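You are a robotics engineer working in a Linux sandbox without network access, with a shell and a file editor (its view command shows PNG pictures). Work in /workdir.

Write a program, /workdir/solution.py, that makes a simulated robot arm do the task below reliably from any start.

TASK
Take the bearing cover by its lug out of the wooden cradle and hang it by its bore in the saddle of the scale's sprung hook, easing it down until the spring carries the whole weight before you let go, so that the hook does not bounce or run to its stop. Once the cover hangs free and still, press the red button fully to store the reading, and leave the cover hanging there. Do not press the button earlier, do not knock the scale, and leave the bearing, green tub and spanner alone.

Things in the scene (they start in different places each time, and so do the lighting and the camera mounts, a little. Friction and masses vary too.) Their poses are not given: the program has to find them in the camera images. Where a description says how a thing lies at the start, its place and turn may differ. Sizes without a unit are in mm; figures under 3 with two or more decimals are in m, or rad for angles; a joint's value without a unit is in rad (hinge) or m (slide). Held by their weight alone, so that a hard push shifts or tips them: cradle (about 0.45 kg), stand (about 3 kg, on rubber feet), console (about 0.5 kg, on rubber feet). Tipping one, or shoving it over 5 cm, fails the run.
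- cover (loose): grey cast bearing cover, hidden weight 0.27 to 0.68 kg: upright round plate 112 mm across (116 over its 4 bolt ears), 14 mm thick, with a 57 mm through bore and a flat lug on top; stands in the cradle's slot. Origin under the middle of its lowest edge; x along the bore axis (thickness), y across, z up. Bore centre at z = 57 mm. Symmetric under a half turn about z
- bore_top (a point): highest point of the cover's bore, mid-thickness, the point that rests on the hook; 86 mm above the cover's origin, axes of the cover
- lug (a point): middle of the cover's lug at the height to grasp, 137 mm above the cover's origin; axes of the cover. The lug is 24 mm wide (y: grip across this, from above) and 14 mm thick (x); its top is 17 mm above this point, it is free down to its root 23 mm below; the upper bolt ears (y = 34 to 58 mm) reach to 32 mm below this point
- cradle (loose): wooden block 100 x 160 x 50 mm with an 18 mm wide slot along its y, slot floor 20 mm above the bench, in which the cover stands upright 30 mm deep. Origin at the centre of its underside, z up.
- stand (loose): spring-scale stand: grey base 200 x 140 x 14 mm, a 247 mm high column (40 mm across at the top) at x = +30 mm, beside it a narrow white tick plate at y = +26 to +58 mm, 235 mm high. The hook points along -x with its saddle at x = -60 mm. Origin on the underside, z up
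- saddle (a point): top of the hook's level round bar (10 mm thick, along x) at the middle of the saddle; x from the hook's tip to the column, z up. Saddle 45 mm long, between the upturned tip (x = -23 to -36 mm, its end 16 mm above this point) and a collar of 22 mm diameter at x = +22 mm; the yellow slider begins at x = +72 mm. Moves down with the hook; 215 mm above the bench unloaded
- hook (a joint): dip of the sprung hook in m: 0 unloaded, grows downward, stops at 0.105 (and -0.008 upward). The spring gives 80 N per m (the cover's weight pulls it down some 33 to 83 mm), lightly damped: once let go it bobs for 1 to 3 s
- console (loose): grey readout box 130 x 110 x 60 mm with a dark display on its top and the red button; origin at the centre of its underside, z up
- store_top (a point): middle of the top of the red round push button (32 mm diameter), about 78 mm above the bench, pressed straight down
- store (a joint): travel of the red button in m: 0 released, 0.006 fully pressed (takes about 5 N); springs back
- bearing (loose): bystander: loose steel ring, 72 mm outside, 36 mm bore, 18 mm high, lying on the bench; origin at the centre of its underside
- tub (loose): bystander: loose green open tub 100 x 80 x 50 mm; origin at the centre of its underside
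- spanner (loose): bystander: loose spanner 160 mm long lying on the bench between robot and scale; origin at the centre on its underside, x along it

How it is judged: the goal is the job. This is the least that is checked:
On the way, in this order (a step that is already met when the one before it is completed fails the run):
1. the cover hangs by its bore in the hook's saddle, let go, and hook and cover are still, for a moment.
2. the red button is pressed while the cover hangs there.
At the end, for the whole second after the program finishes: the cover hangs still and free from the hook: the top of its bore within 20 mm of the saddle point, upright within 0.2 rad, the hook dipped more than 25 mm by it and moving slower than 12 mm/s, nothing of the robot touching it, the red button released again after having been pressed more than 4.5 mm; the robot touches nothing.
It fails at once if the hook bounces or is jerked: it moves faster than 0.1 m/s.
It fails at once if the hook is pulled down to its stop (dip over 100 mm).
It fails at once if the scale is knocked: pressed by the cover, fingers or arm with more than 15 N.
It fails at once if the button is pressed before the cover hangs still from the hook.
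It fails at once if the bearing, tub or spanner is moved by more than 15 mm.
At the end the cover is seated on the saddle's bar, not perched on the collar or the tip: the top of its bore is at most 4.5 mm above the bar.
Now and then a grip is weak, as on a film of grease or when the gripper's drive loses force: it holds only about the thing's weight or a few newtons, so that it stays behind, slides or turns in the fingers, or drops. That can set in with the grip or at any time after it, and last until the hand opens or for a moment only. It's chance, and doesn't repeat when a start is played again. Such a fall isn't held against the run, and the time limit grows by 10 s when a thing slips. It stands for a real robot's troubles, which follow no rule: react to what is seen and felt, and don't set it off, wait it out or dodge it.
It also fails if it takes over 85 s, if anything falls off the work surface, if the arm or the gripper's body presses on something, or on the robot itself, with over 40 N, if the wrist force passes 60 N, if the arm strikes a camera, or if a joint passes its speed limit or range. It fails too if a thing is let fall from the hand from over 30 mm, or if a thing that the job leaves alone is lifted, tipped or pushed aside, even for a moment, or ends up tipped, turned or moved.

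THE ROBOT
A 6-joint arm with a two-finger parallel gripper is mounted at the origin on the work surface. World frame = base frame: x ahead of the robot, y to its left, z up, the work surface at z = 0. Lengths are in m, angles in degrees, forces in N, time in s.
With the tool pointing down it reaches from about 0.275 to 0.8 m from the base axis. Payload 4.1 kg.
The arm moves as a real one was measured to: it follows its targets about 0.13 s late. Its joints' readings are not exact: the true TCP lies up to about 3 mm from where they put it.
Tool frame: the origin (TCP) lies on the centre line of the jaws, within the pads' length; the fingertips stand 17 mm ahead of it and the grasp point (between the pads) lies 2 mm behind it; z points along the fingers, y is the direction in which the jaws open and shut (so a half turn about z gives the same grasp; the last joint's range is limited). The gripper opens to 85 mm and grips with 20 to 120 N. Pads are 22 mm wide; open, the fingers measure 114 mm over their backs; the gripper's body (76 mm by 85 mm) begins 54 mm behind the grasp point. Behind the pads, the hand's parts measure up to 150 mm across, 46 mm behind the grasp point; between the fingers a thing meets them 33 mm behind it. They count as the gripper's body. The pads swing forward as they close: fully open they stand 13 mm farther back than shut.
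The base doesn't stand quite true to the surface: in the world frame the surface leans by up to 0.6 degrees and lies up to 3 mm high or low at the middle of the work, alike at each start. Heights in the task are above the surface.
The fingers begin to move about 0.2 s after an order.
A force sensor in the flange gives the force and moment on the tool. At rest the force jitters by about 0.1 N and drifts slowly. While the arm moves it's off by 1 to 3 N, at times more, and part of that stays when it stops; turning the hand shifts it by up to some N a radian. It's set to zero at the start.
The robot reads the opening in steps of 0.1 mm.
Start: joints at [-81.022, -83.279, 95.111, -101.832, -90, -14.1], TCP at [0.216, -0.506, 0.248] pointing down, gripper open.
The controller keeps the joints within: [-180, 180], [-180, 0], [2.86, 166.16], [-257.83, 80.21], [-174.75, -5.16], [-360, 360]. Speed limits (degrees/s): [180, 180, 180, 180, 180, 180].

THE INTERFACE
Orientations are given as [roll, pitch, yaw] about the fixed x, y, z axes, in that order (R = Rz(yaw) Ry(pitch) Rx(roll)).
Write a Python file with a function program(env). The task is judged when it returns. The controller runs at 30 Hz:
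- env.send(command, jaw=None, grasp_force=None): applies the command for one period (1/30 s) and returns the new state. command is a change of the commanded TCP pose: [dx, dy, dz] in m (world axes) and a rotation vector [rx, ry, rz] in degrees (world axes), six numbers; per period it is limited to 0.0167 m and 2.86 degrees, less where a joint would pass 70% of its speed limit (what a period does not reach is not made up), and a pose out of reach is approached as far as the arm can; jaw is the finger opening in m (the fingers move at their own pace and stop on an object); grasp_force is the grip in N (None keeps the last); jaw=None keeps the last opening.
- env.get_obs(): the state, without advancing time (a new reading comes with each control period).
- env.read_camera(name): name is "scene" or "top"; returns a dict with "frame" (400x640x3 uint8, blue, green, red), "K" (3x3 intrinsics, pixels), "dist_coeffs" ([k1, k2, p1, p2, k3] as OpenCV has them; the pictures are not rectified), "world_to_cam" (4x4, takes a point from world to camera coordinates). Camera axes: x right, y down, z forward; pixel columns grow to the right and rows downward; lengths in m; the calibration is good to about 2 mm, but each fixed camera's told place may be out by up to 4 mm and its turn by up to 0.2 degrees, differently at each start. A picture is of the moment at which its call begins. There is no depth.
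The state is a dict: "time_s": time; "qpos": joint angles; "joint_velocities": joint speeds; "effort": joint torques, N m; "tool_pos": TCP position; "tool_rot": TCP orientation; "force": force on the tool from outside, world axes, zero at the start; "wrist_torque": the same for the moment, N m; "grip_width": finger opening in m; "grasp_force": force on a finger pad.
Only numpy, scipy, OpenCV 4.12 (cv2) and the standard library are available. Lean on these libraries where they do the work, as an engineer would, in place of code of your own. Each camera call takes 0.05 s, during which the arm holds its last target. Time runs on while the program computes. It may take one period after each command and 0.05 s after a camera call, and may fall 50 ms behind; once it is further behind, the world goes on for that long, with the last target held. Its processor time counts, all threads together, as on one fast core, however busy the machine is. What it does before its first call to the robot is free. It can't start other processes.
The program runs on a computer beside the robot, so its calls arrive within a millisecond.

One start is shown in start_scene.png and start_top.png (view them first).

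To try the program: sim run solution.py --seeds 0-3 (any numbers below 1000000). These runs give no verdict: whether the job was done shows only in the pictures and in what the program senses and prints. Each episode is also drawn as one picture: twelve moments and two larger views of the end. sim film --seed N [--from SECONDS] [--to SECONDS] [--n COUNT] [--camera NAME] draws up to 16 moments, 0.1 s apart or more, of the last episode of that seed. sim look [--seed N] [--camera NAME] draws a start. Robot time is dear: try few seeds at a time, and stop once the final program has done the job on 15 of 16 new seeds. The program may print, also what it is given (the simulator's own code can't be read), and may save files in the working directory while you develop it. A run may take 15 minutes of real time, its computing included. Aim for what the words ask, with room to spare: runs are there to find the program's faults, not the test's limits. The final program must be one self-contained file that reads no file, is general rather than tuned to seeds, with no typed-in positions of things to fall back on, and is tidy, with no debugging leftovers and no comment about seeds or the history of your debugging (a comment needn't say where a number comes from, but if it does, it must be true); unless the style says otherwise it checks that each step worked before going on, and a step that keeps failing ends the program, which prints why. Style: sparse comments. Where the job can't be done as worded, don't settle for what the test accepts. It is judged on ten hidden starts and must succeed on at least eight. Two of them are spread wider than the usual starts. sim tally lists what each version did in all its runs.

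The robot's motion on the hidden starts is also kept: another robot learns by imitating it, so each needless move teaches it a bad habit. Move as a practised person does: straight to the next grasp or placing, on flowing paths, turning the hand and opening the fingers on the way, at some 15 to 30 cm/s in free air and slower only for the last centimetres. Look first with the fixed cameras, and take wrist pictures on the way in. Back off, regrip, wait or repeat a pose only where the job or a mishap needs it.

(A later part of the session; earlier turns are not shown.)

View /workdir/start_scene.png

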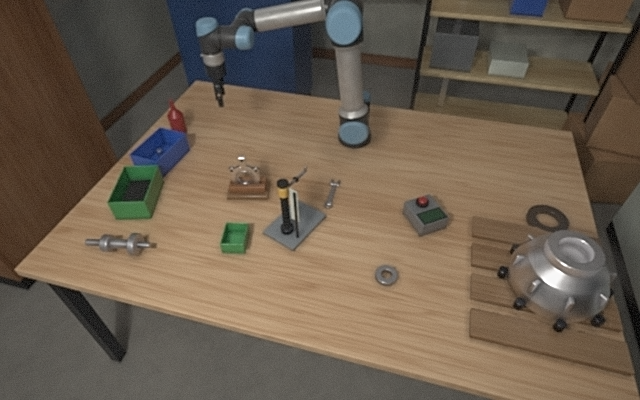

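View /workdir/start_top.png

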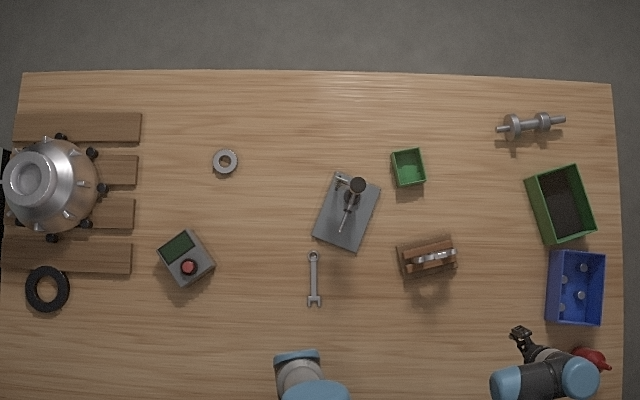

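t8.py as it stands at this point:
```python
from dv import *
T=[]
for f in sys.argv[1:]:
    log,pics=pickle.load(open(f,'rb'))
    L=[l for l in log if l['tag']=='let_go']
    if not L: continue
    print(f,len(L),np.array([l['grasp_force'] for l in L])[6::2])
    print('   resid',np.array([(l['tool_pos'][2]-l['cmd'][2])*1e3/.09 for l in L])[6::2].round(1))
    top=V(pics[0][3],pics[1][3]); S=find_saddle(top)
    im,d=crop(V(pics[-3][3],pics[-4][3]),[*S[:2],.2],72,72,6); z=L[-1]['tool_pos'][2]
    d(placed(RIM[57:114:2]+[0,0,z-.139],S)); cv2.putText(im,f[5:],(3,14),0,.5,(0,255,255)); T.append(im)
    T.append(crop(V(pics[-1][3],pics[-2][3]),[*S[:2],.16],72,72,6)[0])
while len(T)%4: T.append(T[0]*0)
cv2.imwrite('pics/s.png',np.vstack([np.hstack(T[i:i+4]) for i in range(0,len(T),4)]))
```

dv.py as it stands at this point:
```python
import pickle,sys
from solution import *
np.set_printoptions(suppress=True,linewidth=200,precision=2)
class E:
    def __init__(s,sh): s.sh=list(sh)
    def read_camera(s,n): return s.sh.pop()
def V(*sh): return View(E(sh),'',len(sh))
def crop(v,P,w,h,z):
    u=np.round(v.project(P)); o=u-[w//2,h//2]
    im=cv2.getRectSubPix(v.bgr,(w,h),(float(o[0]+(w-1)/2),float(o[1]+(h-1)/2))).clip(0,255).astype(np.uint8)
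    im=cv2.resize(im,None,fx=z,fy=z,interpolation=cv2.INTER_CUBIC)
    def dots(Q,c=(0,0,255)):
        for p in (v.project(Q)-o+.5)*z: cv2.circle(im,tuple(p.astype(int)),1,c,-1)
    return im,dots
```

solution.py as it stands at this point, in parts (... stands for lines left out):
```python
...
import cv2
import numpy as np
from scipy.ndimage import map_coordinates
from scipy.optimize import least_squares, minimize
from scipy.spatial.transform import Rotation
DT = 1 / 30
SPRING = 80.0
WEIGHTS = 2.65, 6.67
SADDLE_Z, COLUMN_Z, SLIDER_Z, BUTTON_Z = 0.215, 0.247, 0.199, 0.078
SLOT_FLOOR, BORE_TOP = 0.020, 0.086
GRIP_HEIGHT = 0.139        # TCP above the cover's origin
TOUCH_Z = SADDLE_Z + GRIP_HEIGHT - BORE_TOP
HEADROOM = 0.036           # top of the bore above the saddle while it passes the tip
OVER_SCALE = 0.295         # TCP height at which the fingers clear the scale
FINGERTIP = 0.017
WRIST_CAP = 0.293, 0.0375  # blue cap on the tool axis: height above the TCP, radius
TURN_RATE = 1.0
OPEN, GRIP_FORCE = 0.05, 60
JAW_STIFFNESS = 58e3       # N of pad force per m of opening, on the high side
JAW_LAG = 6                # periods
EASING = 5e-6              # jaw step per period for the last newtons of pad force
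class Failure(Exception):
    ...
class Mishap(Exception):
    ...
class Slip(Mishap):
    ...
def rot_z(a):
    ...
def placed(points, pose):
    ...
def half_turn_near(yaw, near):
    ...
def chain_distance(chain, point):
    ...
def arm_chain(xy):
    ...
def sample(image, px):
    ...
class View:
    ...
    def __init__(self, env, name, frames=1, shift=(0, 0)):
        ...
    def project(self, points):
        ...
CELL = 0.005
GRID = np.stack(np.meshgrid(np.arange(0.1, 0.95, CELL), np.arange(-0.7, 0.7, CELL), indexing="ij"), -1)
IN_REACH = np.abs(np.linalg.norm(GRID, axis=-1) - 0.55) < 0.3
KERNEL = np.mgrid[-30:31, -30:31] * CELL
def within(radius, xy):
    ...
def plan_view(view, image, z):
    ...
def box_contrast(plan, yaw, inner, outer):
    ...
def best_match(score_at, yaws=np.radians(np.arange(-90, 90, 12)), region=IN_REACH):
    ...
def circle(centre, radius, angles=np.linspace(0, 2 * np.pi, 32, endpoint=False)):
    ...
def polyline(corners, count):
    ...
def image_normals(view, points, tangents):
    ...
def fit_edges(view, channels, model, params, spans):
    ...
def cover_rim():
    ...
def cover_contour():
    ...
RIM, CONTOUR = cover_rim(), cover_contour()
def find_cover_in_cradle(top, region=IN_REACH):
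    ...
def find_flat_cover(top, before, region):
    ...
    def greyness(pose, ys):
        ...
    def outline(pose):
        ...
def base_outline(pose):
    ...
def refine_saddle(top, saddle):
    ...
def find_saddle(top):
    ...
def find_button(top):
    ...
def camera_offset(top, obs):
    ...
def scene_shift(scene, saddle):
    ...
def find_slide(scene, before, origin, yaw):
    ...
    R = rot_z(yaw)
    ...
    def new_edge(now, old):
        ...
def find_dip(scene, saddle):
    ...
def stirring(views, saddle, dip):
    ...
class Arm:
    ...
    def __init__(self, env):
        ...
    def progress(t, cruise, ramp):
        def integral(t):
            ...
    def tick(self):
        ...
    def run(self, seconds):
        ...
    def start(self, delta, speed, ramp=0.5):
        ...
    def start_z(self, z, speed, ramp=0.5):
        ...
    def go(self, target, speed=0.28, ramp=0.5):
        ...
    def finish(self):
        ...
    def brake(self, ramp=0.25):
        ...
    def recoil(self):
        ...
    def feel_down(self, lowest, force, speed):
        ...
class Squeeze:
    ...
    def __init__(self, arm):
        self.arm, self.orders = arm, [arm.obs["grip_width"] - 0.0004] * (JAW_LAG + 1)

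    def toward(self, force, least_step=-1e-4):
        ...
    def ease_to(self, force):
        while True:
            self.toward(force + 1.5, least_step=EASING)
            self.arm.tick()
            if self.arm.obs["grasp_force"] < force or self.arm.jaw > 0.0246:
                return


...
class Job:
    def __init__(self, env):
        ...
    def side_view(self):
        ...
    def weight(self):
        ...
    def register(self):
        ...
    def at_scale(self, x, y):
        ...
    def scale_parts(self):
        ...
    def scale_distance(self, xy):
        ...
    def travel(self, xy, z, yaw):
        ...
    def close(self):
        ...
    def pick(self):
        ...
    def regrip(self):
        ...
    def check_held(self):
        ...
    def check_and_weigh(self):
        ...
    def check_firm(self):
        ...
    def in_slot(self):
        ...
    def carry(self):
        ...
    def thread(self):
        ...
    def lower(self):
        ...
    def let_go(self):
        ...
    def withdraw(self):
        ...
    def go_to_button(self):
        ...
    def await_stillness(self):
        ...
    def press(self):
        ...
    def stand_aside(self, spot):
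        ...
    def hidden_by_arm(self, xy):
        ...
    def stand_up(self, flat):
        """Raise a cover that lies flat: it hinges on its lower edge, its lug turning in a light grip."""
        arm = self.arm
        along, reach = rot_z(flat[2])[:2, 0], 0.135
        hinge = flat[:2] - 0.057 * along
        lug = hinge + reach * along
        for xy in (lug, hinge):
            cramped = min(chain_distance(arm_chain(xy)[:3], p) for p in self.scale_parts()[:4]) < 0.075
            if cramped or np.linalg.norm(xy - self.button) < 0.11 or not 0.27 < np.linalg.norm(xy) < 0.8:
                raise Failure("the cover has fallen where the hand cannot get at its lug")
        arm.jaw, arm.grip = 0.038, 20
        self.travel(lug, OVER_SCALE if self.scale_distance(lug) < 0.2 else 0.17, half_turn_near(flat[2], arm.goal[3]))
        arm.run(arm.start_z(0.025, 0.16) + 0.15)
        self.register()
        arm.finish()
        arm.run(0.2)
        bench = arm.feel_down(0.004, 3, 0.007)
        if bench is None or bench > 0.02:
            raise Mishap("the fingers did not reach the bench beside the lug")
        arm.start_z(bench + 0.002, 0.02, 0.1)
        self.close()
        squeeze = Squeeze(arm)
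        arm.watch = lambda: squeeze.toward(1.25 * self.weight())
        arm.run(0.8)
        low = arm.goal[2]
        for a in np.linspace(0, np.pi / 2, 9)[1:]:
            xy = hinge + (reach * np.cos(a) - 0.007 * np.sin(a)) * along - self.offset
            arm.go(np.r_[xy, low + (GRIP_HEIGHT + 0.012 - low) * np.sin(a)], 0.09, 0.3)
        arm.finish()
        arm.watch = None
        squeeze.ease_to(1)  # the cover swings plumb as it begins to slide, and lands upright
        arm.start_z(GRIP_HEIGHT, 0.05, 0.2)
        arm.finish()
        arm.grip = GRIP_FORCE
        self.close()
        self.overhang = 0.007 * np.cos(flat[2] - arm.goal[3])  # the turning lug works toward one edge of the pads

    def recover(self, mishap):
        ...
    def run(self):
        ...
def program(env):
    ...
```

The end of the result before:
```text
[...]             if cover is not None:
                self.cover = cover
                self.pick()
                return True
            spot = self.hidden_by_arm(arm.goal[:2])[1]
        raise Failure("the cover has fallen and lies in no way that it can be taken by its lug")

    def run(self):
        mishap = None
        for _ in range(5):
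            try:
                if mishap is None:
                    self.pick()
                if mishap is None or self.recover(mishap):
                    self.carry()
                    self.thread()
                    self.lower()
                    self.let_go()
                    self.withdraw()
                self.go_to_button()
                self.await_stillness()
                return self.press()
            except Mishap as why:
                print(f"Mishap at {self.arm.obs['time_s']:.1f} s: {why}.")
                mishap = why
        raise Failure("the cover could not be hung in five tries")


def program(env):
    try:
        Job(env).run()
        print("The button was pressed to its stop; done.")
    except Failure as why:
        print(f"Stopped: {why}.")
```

```bash
cd /workdir; sim run solution.py --seeds 100-107 | tee f1.txt | grep -v -e drawn -e printed; cat > mont.py <<'E'
import cv2,numpy as np,sys,re
T=[]
for f in re.findall(r'picture: (\S+)',open(sys.argv[1]).read()):
    im=cv2.imread(f); a=im[675+60:675+380,100:500]; b=im[675+100:675+330,600+170:600+460]
    t=np.hstack([cv2.resize(a,(500,400),interpolation=cv2.INTER_CUBIC),cv2.resize(b,(504,400),interpolation=cv2.INTER_CUBIC)])
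    cv2.putText(t,f.split('_')[-1],(5,20),0,.7,(0,255,255),2); T.append(t)
cv2.imwrite('pics/m.png',np.vstack([np.hstack(T[i:i+2]) for i in range(0,len(T),2)]))
E
python3 mont.py f1.txt
```

View /workdir/pics/m.png

```text
seed 100: ran (20.7 s, 0.13 s of it while the program computed)
  peaks (forces smoothed over 0.04 s; joint_speed as a share of its limit): {'wrist_N': 16.89, 'joint_speed': 0.35}
    The cover hangs still: hook down 39 mm by the camera, 40 mm by the felt weight.
    The button was pressed to its stop; done.
seed 101: ran (19.41 s, 0.14 s of it while the program computed)
  peaks (forces smoothed over 0.04 s; joint_speed as a share of its limit): {'wrist_N': 17.96, 'joint_speed': 0.17}
    The cover hangs still: hook down 41 mm by the camera, 47 mm by the felt weight.
    The button was pressed to its stop; done.
seed 102: ran (21.72 s, 0.12 s of it while the program computed)
  peaks (forces smoothed over 0.04 s; joint_speed as a share of its limit): {'wrist_N': 17.1, 'joint_speed': 0.26}
    The cover hangs still: hook down 57 mm by the camera, 60 mm by the felt weight.
    The button was pressed to its stop; done.
seed 103: ran (19.13 s, 0.13 s of it while the program computed)
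  peaks (forces smoothed over 0.04 s; joint_speed as a share of its limit): {'wrist_N': 16.25, 'joint_speed': 0.17}
    The cover hangs still: hook down 33 mm by the camera, 34 mm by the felt weight.
    The button was pressed to its stop; done.
seed 104: ran (21.6 s, 0.13 s of it while the program computed)
  peaks (forces smoothed over 0.04 s; joint_speed as a share of its limit): {'wrist_N': 16.11, 'joint_speed': 0.22}
    The cover hangs still: hook down 77 mm by the camera, 72 mm by the felt weight.
    The button was pressed to its stop; done.
seed 105: ran (21.43 s, 0.13 s of it while the program computed)
  peaks (forces smoothed over 0.04 s; joint_speed as a share of its limit): {'wrist_N': 22.11, 'joint_speed': 0.25}
    The cover hangs still: hook down 63 mm by the camera, 67 mm by the felt weight.
    The button was pressed to its stop; done.
seed 106: ran (20.28 s, 0.15 s of it while the program computed)
  peaks (forces smoothed over 0.04 s; joint_speed as a share of its limit): {'wrist_N': 15.73, 'joint_speed': 0.49}
    The cover hangs still: hook down 39 mm by the camera, 41 mm by the felt weight.
    The button was pressed to its stop; done.
seed 107: ran (21.07 s, 0.14 s of it while the program computed)
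  peaks (forces smoothed over 0.04 s; joint_speed as a share of its limit): {'wrist_N': 17.15, 'joint_speed': 0.32}
    The cover hangs still: hook down 77 mm by the camera, 79 mm by the felt weight.
    The button was pressed to its stop; done.
8 run
```

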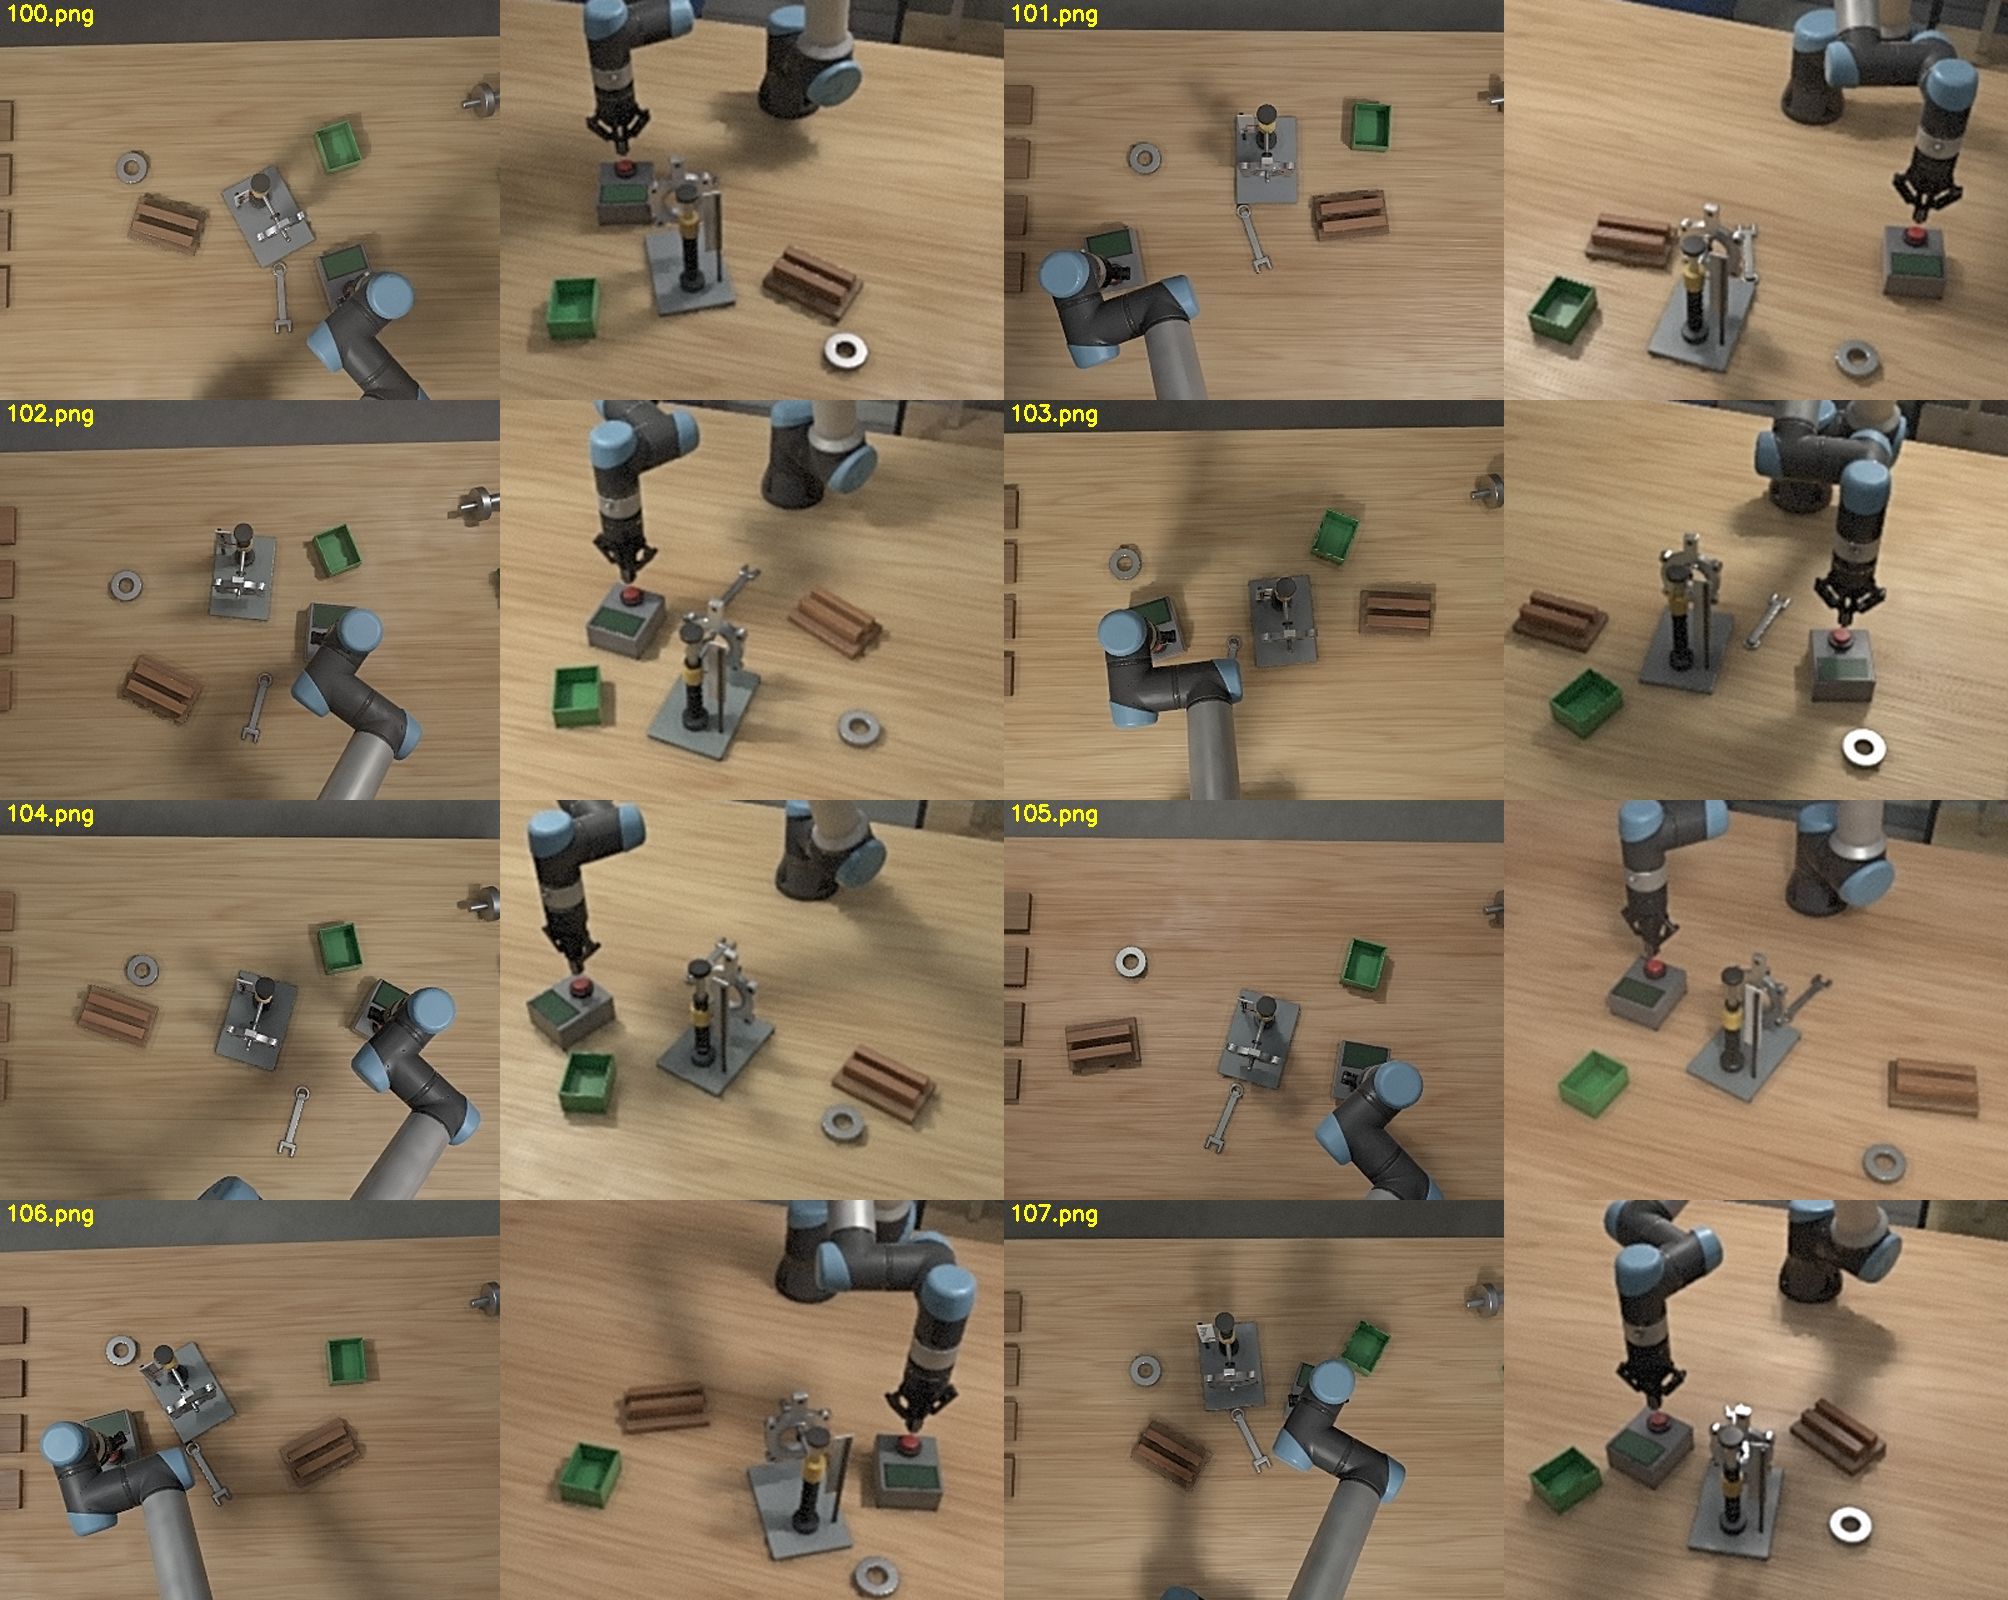

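```bash
cd /workdir; cat solution.py harness.py > dev.py; sim run dev.py --seeds 101 | tee o.txt | grep -v drawn; L=$(grep -o 'log [0-9]*' o.txt | sed 's/log \(.*\)/logs\/r\1.pkl/'); python3 t8.py $L; sim run solution.py --seeds 108-115 | tee f2.txt | grep -v -e drawn -e printed; python3 mont.py f2.txt
```

View /workdir/pics/m.png

```text
seed 101: ran (18.4 s, 0.13 s of it while the program computed)
  peaks (forces smoothed over 0.04 s; joint_speed as a share of its limit): {'wrist_N': 17.97, 'joint_speed': 0.17}
  printed:
    The cover hangs still: hook down 41 mm by the camera, 46 mm by the felt weight.
    The button was pressed to its stop; done.
    log 35345
1 run
logs/r35345.pkl 46 [61.54 61.57 37.44 23.31 10.57  0.29  0.26  0.21  0.15  0.1   0.05  0.02  0.02  0.02  0.02  0.04  0.05  0.    0.    0.  ]
   resid [ 0.1  0.2  0.1  0.2  0.2  0.3  0.3  0.3  0.4  0.2  0.2  0.   0.  -0.1 -0.   0.   0.  -0.   0.   0. ]
seed 108: ran (20.13 s, 0.13 s of it while the program computed)
  peaks (forces smoothed over 0.04 s; joint_speed as a share of its limit): {'wrist_N': 15.05, 'joint_speed': 0.25}
    The cover hangs still: hook down 68 mm by the camera, 71 mm by the felt weight.
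    The button was pressed to its stop; done.
seed 109: ran (19.91 s, 0.14 s of it while the program computed)
  peaks (forces smoothed over 0.04 s; joint_speed as a share of its limit): {'wrist_N': 17.55, 'joint_speed': 0.17}
    The cover hangs still: hook down 72 mm by the camera, 75 mm by the felt weight.
    The button was pressed to its stop; done.
seed 110: ran (20.1 s, 0.13 s of it while the program computed)
  peaks (forces smoothed over 0.04 s; joint_speed as a share of its limit): {'wrist_N': 17.25, 'joint_speed': 0.18}
    The cover hangs still: hook down 87 mm by the camera, 83 mm by the felt weight.
    The button was pressed to its stop; done.
seed 111: ran (20.47 s, 0.13 s of it while the program computed)
  peaks (forces smoothed over 0.04 s; joint_speed as a share of its limit): {'wrist_N': 18.62, 'joint_speed': 0.18}
    The cover hangs still: hook down 44 mm by the camera, 52 mm by the felt weight.
    The button was pressed to its stop; done.
seed 112: ran (24.27 s, 0.13 s of it while the program computed)
  peaks (forces smoothed over 0.04 s; joint_speed as a share of its limit): {'wrist_N': 15.68, 'joint_speed': 0.29}
    Mishap at 5.4 s: the grip is weak.
    The cover hangs still: hook down 65 mm by the camera, 63 mm by the felt weight.
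    The button was pressed to its stop; done.
seed 113: ran (21.93 s, 0.13 s of it while the program computed)
  peaks (forces smoothed over 0.04 s; joint_speed as a share of its limit): {'wrist_N': 16.43, 'joint_speed': 0.37}
    The cover hangs still: hook down 81 mm by the camera, 83 mm by the felt weight.
    The button was pressed to its stop; done.
seed 114: ran (20.97 s, 0.13 s of it while the program computed)
  peaks (forces smoothed over 0.04 s; joint_speed as a share of its limit): {'wrist_N': 18.14, 'joint_speed': 0.17}
    The cover hangs still: hook down 72 mm by the camera, 72 mm by the felt weight.
    The button was pressed to its stop; done.
seed 115: ran (19.7 s, 0.13 s of it while the program computed)
  peaks (forces smoothed over 0.04 s; joint_speed as a share of its limit): {'wrist_N': 20.35, 'joint_speed': 0.22}
    The cover hangs still: hook down 77 mm by the camera, 80 mm by the felt weight.
    The button was pressed to its stop; done.
8 run
```

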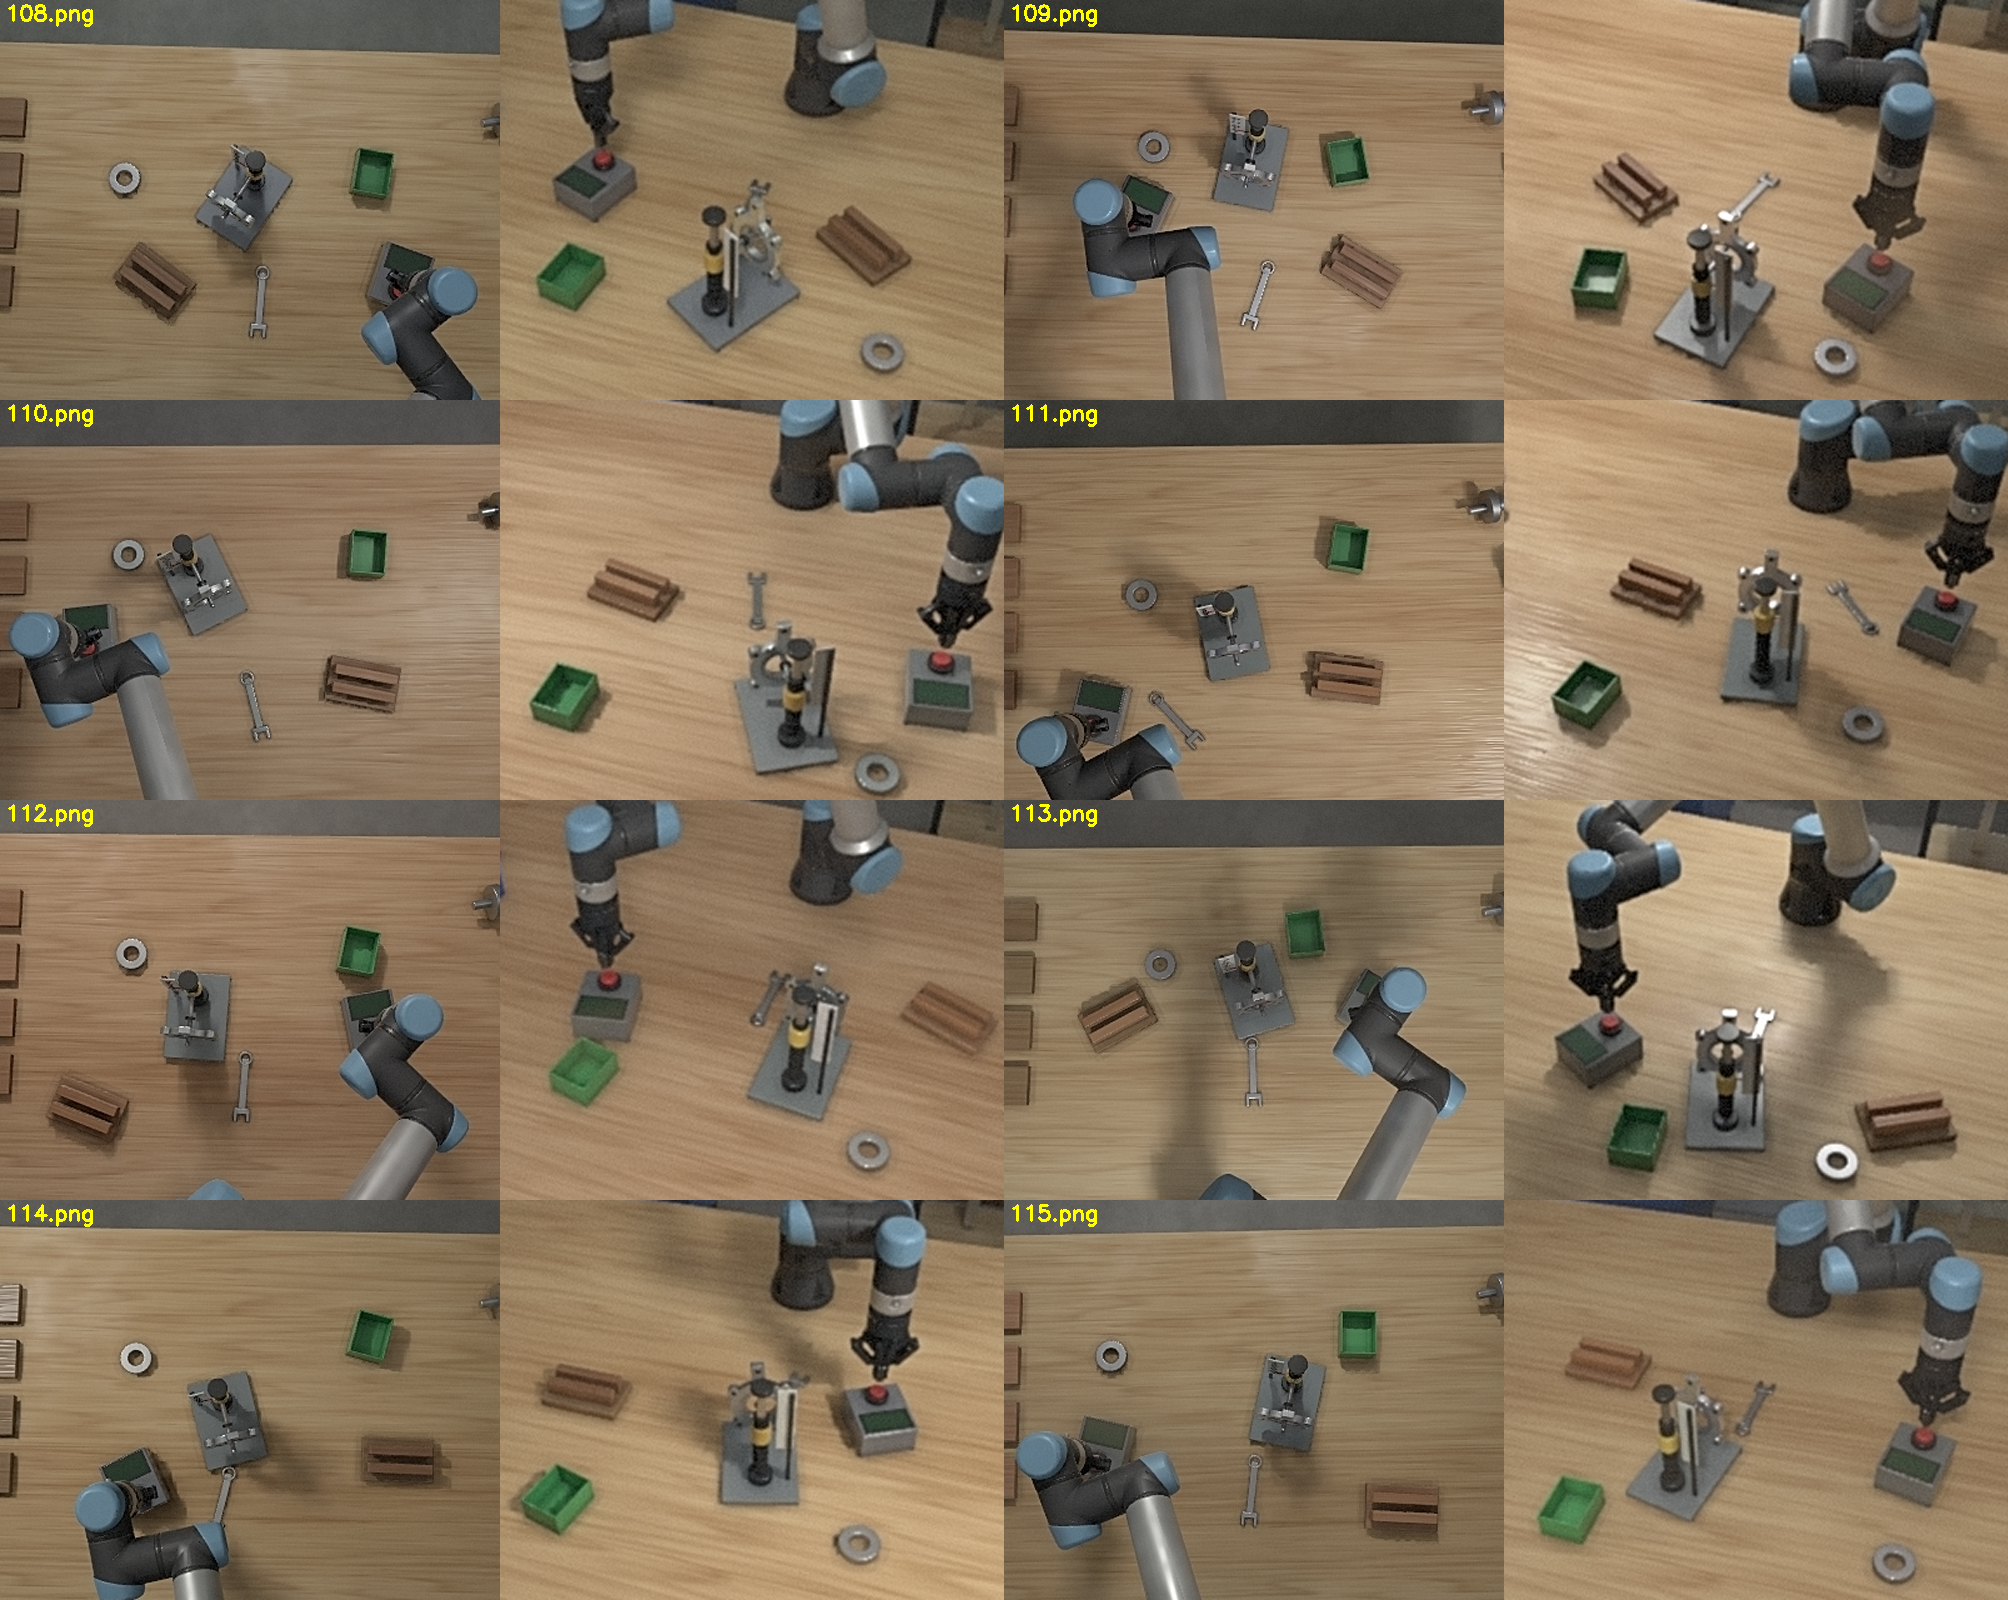

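```bash
cd /workdir; cat > t9.py <<'E'
from dv import *
for f in sys.argv[1:]:
    log,pics=pickle.load(open(f,'rb'))
    L=[l for l in log if l['tag']=='let_go']
    w=L[0]['grip_width']
    print(f,w,len(L)); print(' jaw',np.array([(l['jaw']-w)*1e3 for l in L[:24]])); print(' N  ',np.array([l['grasp_force'] for l in L[:60]]).round(1)); 
E
python3 t9.py logs/r{35345,28299,29616,34348,18664,27805,25191}.pkl
```

```text
logs/r35345.pkl 0.023236 46
 jaw [-0.2  -0.05  0.06  0.14  0.2   0.25  0.29  0.42  0.56  0.69  0.81  0.81  0.82  0.82  0.83  0.83  0.84  0.84  0.85  0.86  0.86  0.87  0.87  0.88]
 N   [48.  48.  48.  48.  48.  48.  61.5 61.6 61.6 61.6 37.4 25.7 23.3 17.2 10.6  4.2  0.3  0.3  0.3  0.2  0.2  0.2  0.2  0.1  0.1  0.1  0.1  0.   0.   0.   0.   0.   0.   0.   0.   0.   0.   0.   0.1
  0.   0.   0.   0.   0.   0.   0. ]
logs/r28299.pkl 0.02294 46
 jaw [-0.09  0.15  0.32  0.46  0.56  0.63  0.69  0.81  0.95  1.11  1.26  1.27  1.27  1.28  1.28  1.29  1.29  1.3   1.3   1.31  1.31  1.32  1.33  1.34]
 N   [62.2 62.2 62.2 62.2 62.2 62.2 62.2 62.2 62.2 62.2 27.9 21.7 18.7 13.1  5.8  0.6  0.6  0.3  0.3  0.3  0.2  0.2  0.2  0.2  0.1  0.1  0.1  0.1  0.1  0.   0.   0.   0.   0.   0.   0.   0.   0.1  0.1
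  0.1  0.   0.   0.   0.   0.   0. ]
logs/r29616.pkl 0.022496 61
 jaw [-0.06  0.19  0.38  0.53  0.63  0.72  0.78  0.91  1.07  1.24  1.4   1.4   1.41  1.41  1.42  1.42  1.43  1.43  1.44  1.44  1.45  1.45  1.46  1.46]
 N   [67.2 67.2 67.2 67.2 67.2 67.2 67.2 67.2 67.2 67.2 37.2 31.7 29.1 24.1 17.9 11.3  4.8  4.1  3.8  3.6  3.4  3.2  3.   2.8  2.6  2.4  2.2  2.   1.8  1.6  1.4  1.2  1.   0.8  0.6  0.4  0.3  0.2  0.1
  0.1  0.   0.   0.   0.   0.   0.   0.   0.   0.   0.   0.   0.   0.   0.   0.   0.   0.   0.   0.   0. ]
logs/r34348.pkl 0.02294 69
 jaw [-0.1   0.13  0.3   0.43  0.53  0.6   0.66  0.77  0.92  1.07  1.21  1.22  1.22  1.23  1.23  1.24  1.24  1.25  1.25  1.26  1.27  1.27  1.28  1.29]
 N   [60.6 60.6 60.6 60.6 60.6 60.6 60.6 60.6 60.6 60.6 27.2 21.4 18.6 13.6  7.2  1.5  0.3  1.3  1.   0.9  0.9  0.8  0.8  0.8  0.7  0.7  0.6  0.6  0.5  0.5  0.4  0.4  0.4  0.4  0.5  0.4  0.4  0.4  0.4
  0.3  0.4  0.4  0.3  0.4  0.4  0.3  0.4  0.3  0.2  0.2  0.1  0.1  0.   0.   0.   0.   0.   0.   0.   0. ]
logs/r18664.pkl 0.020423999999999998 40
 jaw [-0.09  0.14  0.32  0.45  0.55  0.62  0.68  0.8   0.95  1.1   1.25  1.33  1.4   1.46  1.52  1.6   1.68  1.77  1.78  1.79  1.8   1.83  1.87  1.96]
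 N   [59.7 59.7 59.7 59.7 59.7 59.7 59.7 59.7 59.7 59.7 48.8 47.2 46.3 44.4 42.2 39.7 37.4 36.1 35.  34.  32.9 31.8 30.5 29.1 28.9 28.7 28.5 28.1 27.4 26.1 23.8 19.6 12.   0.   0.   0.   0.   0.   0.
  0. ]
logs/r27805.pkl 0.022792 52
 jaw [-0.09  0.14  0.32  0.45  0.54  0.62  0.67  0.79  0.94  1.09  1.24  1.25  1.25  1.26  1.26  1.27  1.27  1.28  1.28  1.29  1.29  1.3   1.31  1.31]
 N   [59.4 59.4 59.4 59.4 59.4 59.4 59.4 59.4 59.4 59.4 29.3 24.  21.6 17.  11.3  5.3  0.4  0.6  0.4  0.4  0.3  0.3  0.2  0.2  0.2  0.1  0.1  0.1  0.6  0.4  0.3  0.2  0.2  0.1  0.   0.   0.   0.   0.
  0.   0.   0.   0.   0.   0.   0.   0.   0.   0.   0.   0.   0. ]
logs/r25191.pkl 0.022792 169
 jaw [-0.09  0.14  0.31  0.44  0.54  0.61  0.67  0.78  0.93  1.08  1.09  1.1   1.1   1.11  1.11  1.13  1.15  1.16  1.17  1.17  1.18  1.18  1.19  1.19]
 N   [59.  59.  59.  59.  59.1 59.1 59.1 59.1 59.1 32.5 26.7 23.6 21.4 17.  11.4  5.6  4.9  4.6  4.5  4.3  4.1  3.7  3.2  2.8  2.6  2.4  2.3  2.2  2.1  1.9  1.8  1.7  1.6  1.5  1.5  1.4  1.3  1.2  1.1
  1.1  1.   0.9  0.9  0.8  0.7  0.7  0.6  0.6  0.5  0.5  0.4  0.4  0.4  0.3  0.3  0.5  0.5  0.4  0.4  0.5]
```

```bash
cd /workdir; python3 - <<'E'
s=open('solution.py').read()
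a='''        self.arm, self.orders = arm, [arm.obs["grip_width"] - 0.0004] * (JAW_LAG + 1)
'''
assert a in s
s=s.replace(a,'''        arm.jaw = arm.obs["grip_width"] - 0.0004
        arm.run(0.17)  # the first order after a full close takes longer to act
        self.arm, self.orders = arm, [arm.jaw] * (JAW_LAG + 1)
''')
a='''        arm.watch = lambda: squeeze.toward(1.25 * self.weight())
        arm.run(0.8)'''
assert a in s
s=s.replace(a,a.replace('0.8','0.63'))
open('solution.py','w').write(s)
E
cat solution.py harness.py > dev.py; sim run dev.py --seeds 101,111 | tee o.txt | grep -v drawn; L=$(grep -o 'log [0-9]*' o.txt | sed 's/log \(.*\)/logs\/r\1.pkl/'); python3 t9.py $L; python3 t8.py $L
```

```text
seed 101: ran (20.03 s, 0.13 s of it while the program computed)
  peaks (forces smoothed over 0.04 s; joint_speed as a share of its limit): {'wrist_N': 17.98, 'joint_speed': 0.17}
  printed:
    The cover hangs still: hook down 41 mm by the camera, 46 mm by the felt weight.
    The button was pressed to its stop; done.
    log 36345
seed 111: ran (21.03 s, 0.13 s of it while the program computed)
  peaks (forces smoothed over 0.04 s; joint_speed as a share of its limit): {'wrist_N': 18.57, 'joint_speed': 0.18}
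  printed:
    The cover hangs still: hook down 43 mm by the camera, 52 mm by the felt weight.
    The button was pressed to its stop; done.
    log 37503
2 run
logs/r36345.pkl 0.02294 95
 jaw [-0.4  -0.4  -0.4  -0.4  -0.4  -0.15  0.04  0.18  0.28  0.36  0.42  0.47  0.56  0.63  0.7   0.75  0.79  0.82  0.85  0.87  0.9   0.91  0.93  0.94]
 N   [60.1 60.1 60.1 60.1 60.1 60.1 60.1 60.1 60.1 60.1 60.1 58.5 50.  43.2 38.  34.1 31.1 28.9 24.8 21.1 18.  15.5 13.4 11.8 10.5  9.3  8.3  7.4  6.6  6.   5.5  5.1  4.8  4.6  4.3  4.2  4.   3.8  3.7
  3.5  3.4  3.2  3.1  2.9  2.8  2.6  2.5  2.4  2.3  2.1  2.   1.9  1.7  1.6  1.5  1.4  1.3  1.2  1.1  1. ]
logs/r37503.pkl 0.02294 130
 jaw [-0.4  -0.4  -0.4  -0.4  -0.4  -0.15  0.04  0.18  0.28  0.36  0.42  0.47  0.56  0.63  0.7   0.75  0.79  0.82  0.85  0.88  0.9   0.92  0.93  0.95]
 N   [60.2 60.2 60.2 60.2 60.2 60.2 60.2 60.2 60.2 60.2 60.2 58.7 50.1 43.3 38.1 34.1 31.2 29.  24.9 21.1 18.  15.5 13.5 11.9 10.7  9.6  8.7  7.9  7.3  6.7  6.2  5.9  5.5  5.2  5.   4.7  4.5  4.4  4.2
  4.1  3.9  3.8  3.6  3.5  3.4  3.3  3.1  3.   2.9  2.8  2.7  2.6  2.5  2.4  2.3  2.2  2.1  2.   1.9  1.8]
logs/r36345.pkl 95 [60.07 60.07 60.07 50.02 37.98 31.15 24.83 17.98 13.42 10.47  8.25  6.62  5.54  4.83  4.34  3.98  3.66  3.35  3.06  2.78  2.51  2.26  2.02  1.75  1.54  1.34  1.11  0.94  0.75  0.61  0.45  0.33  0.21
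  0.13  0.08  0.05  0.01  0.    0.    0.    0.    0.    0.    0.    0.  ]
   resid [ 0.1  0.1 -0.1  0.1  0.1  0.2  0.1  0.1  0.1  0.   0.1  0.2  0.2  0.1  0.3  0.3  0.2  0.1  0.3  0.2  0.2  0.2  0.2  0.3  0.3  0.2  0.3  0.3  0.3  0.3  0.3  0.3  0.3  0.3  0.3  0.1  0.1  0.   0.
  0.  -0.1 -0.  -0.   0.   0. ]
logs/r37503.pkl 130 [60.16 60.16 60.16 50.13 38.05 31.2  24.86 18.01 13.5  10.7   8.69  7.25  6.24  5.52  4.97  4.55  4.21  3.92  3.64  3.38  3.13  2.89  2.67  2.46  2.26  2.07  1.89  1.73  1.57  1.42  1.29  1.16  1.04
  0.93  0.83  0.73  0.65  0.58  0.54  0.63  0.51  0.46  0.46  0.51  0.42  0.4   0.38  0.38  0.36  0.36  0.32  0.25  0.16  0.12  0.11  0.06  0.04  0.03  0.03  0.    0.    0.  ]
   resid [ 0.2  0.1  0.2  0.1  0.3  0.2  0.2  0.1  0.1  0.2  0.1  0.3  0.2  0.2  0.3  0.2  0.3  0.3  0.2  0.3  0.3  0.4  0.3  0.3  0.3  0.3  0.3  0.3  0.3  0.3  0.3  0.4  0.3  0.3  0.4  0.3  0.3  0.3  0.3
  0.3  0.4  0.4  0.4  0.4  0.3  0.3  0.3  0.4  0.4  0.4  0.3  0.4  0.3  0.2  0.2  0.1 -0.  -0.  -0.1 -0.  -0.  -0.1]
```

```bash
cd /workdir; python3 - <<'E'
s=open('solution.py').read()
a='''            self.toward(force + 1.5, least_step=EASING)
'''
assert a in s
s=s.replace(a,'''            self.toward(force, least_step=EASING * np.clip(self.arm.obs["grasp_force"] / 1.8, 1, 3))
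''')
open('solution.py','w').write(s)
E
cat solution.py harness.py > dev.py; sim run dev.py --seeds 111 | tee o.txt | grep -v drawn; L=$(grep -o 'log [0-9]*' o.txt | sed 's/log \(.*\)/logs\/r\1.pkl/'); python3 t8.py $L; cat solution.py harness.py drop.py > dev.py; sim run dev.py --seeds 18 | grep -v drawn
```

```text
seed 111: ran (20.39 s, 0.12 s of it while the program computed)
  peaks (forces smoothed over 0.04 s; joint_speed as a share of its limit): {'wrist_N': 18.58, 'joint_speed': 0.18}
  printed:
    The cover hangs still: hook down 43 mm by the camera, 50 mm by the felt weight.
    The button was pressed to its stop; done.
    log 38503
1 run
logs/r38503.pkl 111 [60.14 60.14 60.14 49.61 37.21 30.19 23.74 16.79 12.24  9.47  7.5   6.11  5.05  4.11  3.29  2.59  2.06  1.68  1.42  1.24  1.1   0.99  0.88  0.78  0.69  0.62  0.57  0.49  0.57  0.49  0.44  0.43  0.49
  0.39  0.37  0.35  0.35  0.34  0.33  0.32  0.32  0.27  0.19  0.1   0.07  0.04  0.03  0.03  0.04  0.07  0.    0.    0.  ]
   resid [ 0.1  0.1  0.1  0.1  0.1  0.1  0.1  0.1  0.1  0.1  0.1  0.1  0.1  0.2  0.1  0.3  0.2  0.2  0.2  0.3  0.3  0.2  0.2  0.2  0.2  0.2  0.1  0.2  0.2  0.3  0.2  0.2  0.3  0.3  0.3  0.2  0.2  0.3  0.3
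  0.3  0.3  0.3  0.3  0.3  0.1 -0.  -0.  -0.  -0.1 -0.1 -0.  -0.   0. ]
seed 18: ran (36.69 s, 0.12 s of it while the program computed)
  peaks (forces smoothed over 0.04 s; joint_speed as a share of its limit): {'wrist_N': 22.69, 'joint_speed': 0.21}
  printed:
    DROP at 37 [ 0.589 -0.232  0.297]
    Mishap at 5.6 s: the cover slipped out of the fingers.
    The cover hangs still: hook down 62 mm by the camera, 69 mm by the felt weight.
    The button was pressed to its stop; done.
    log 39265
1 run
```

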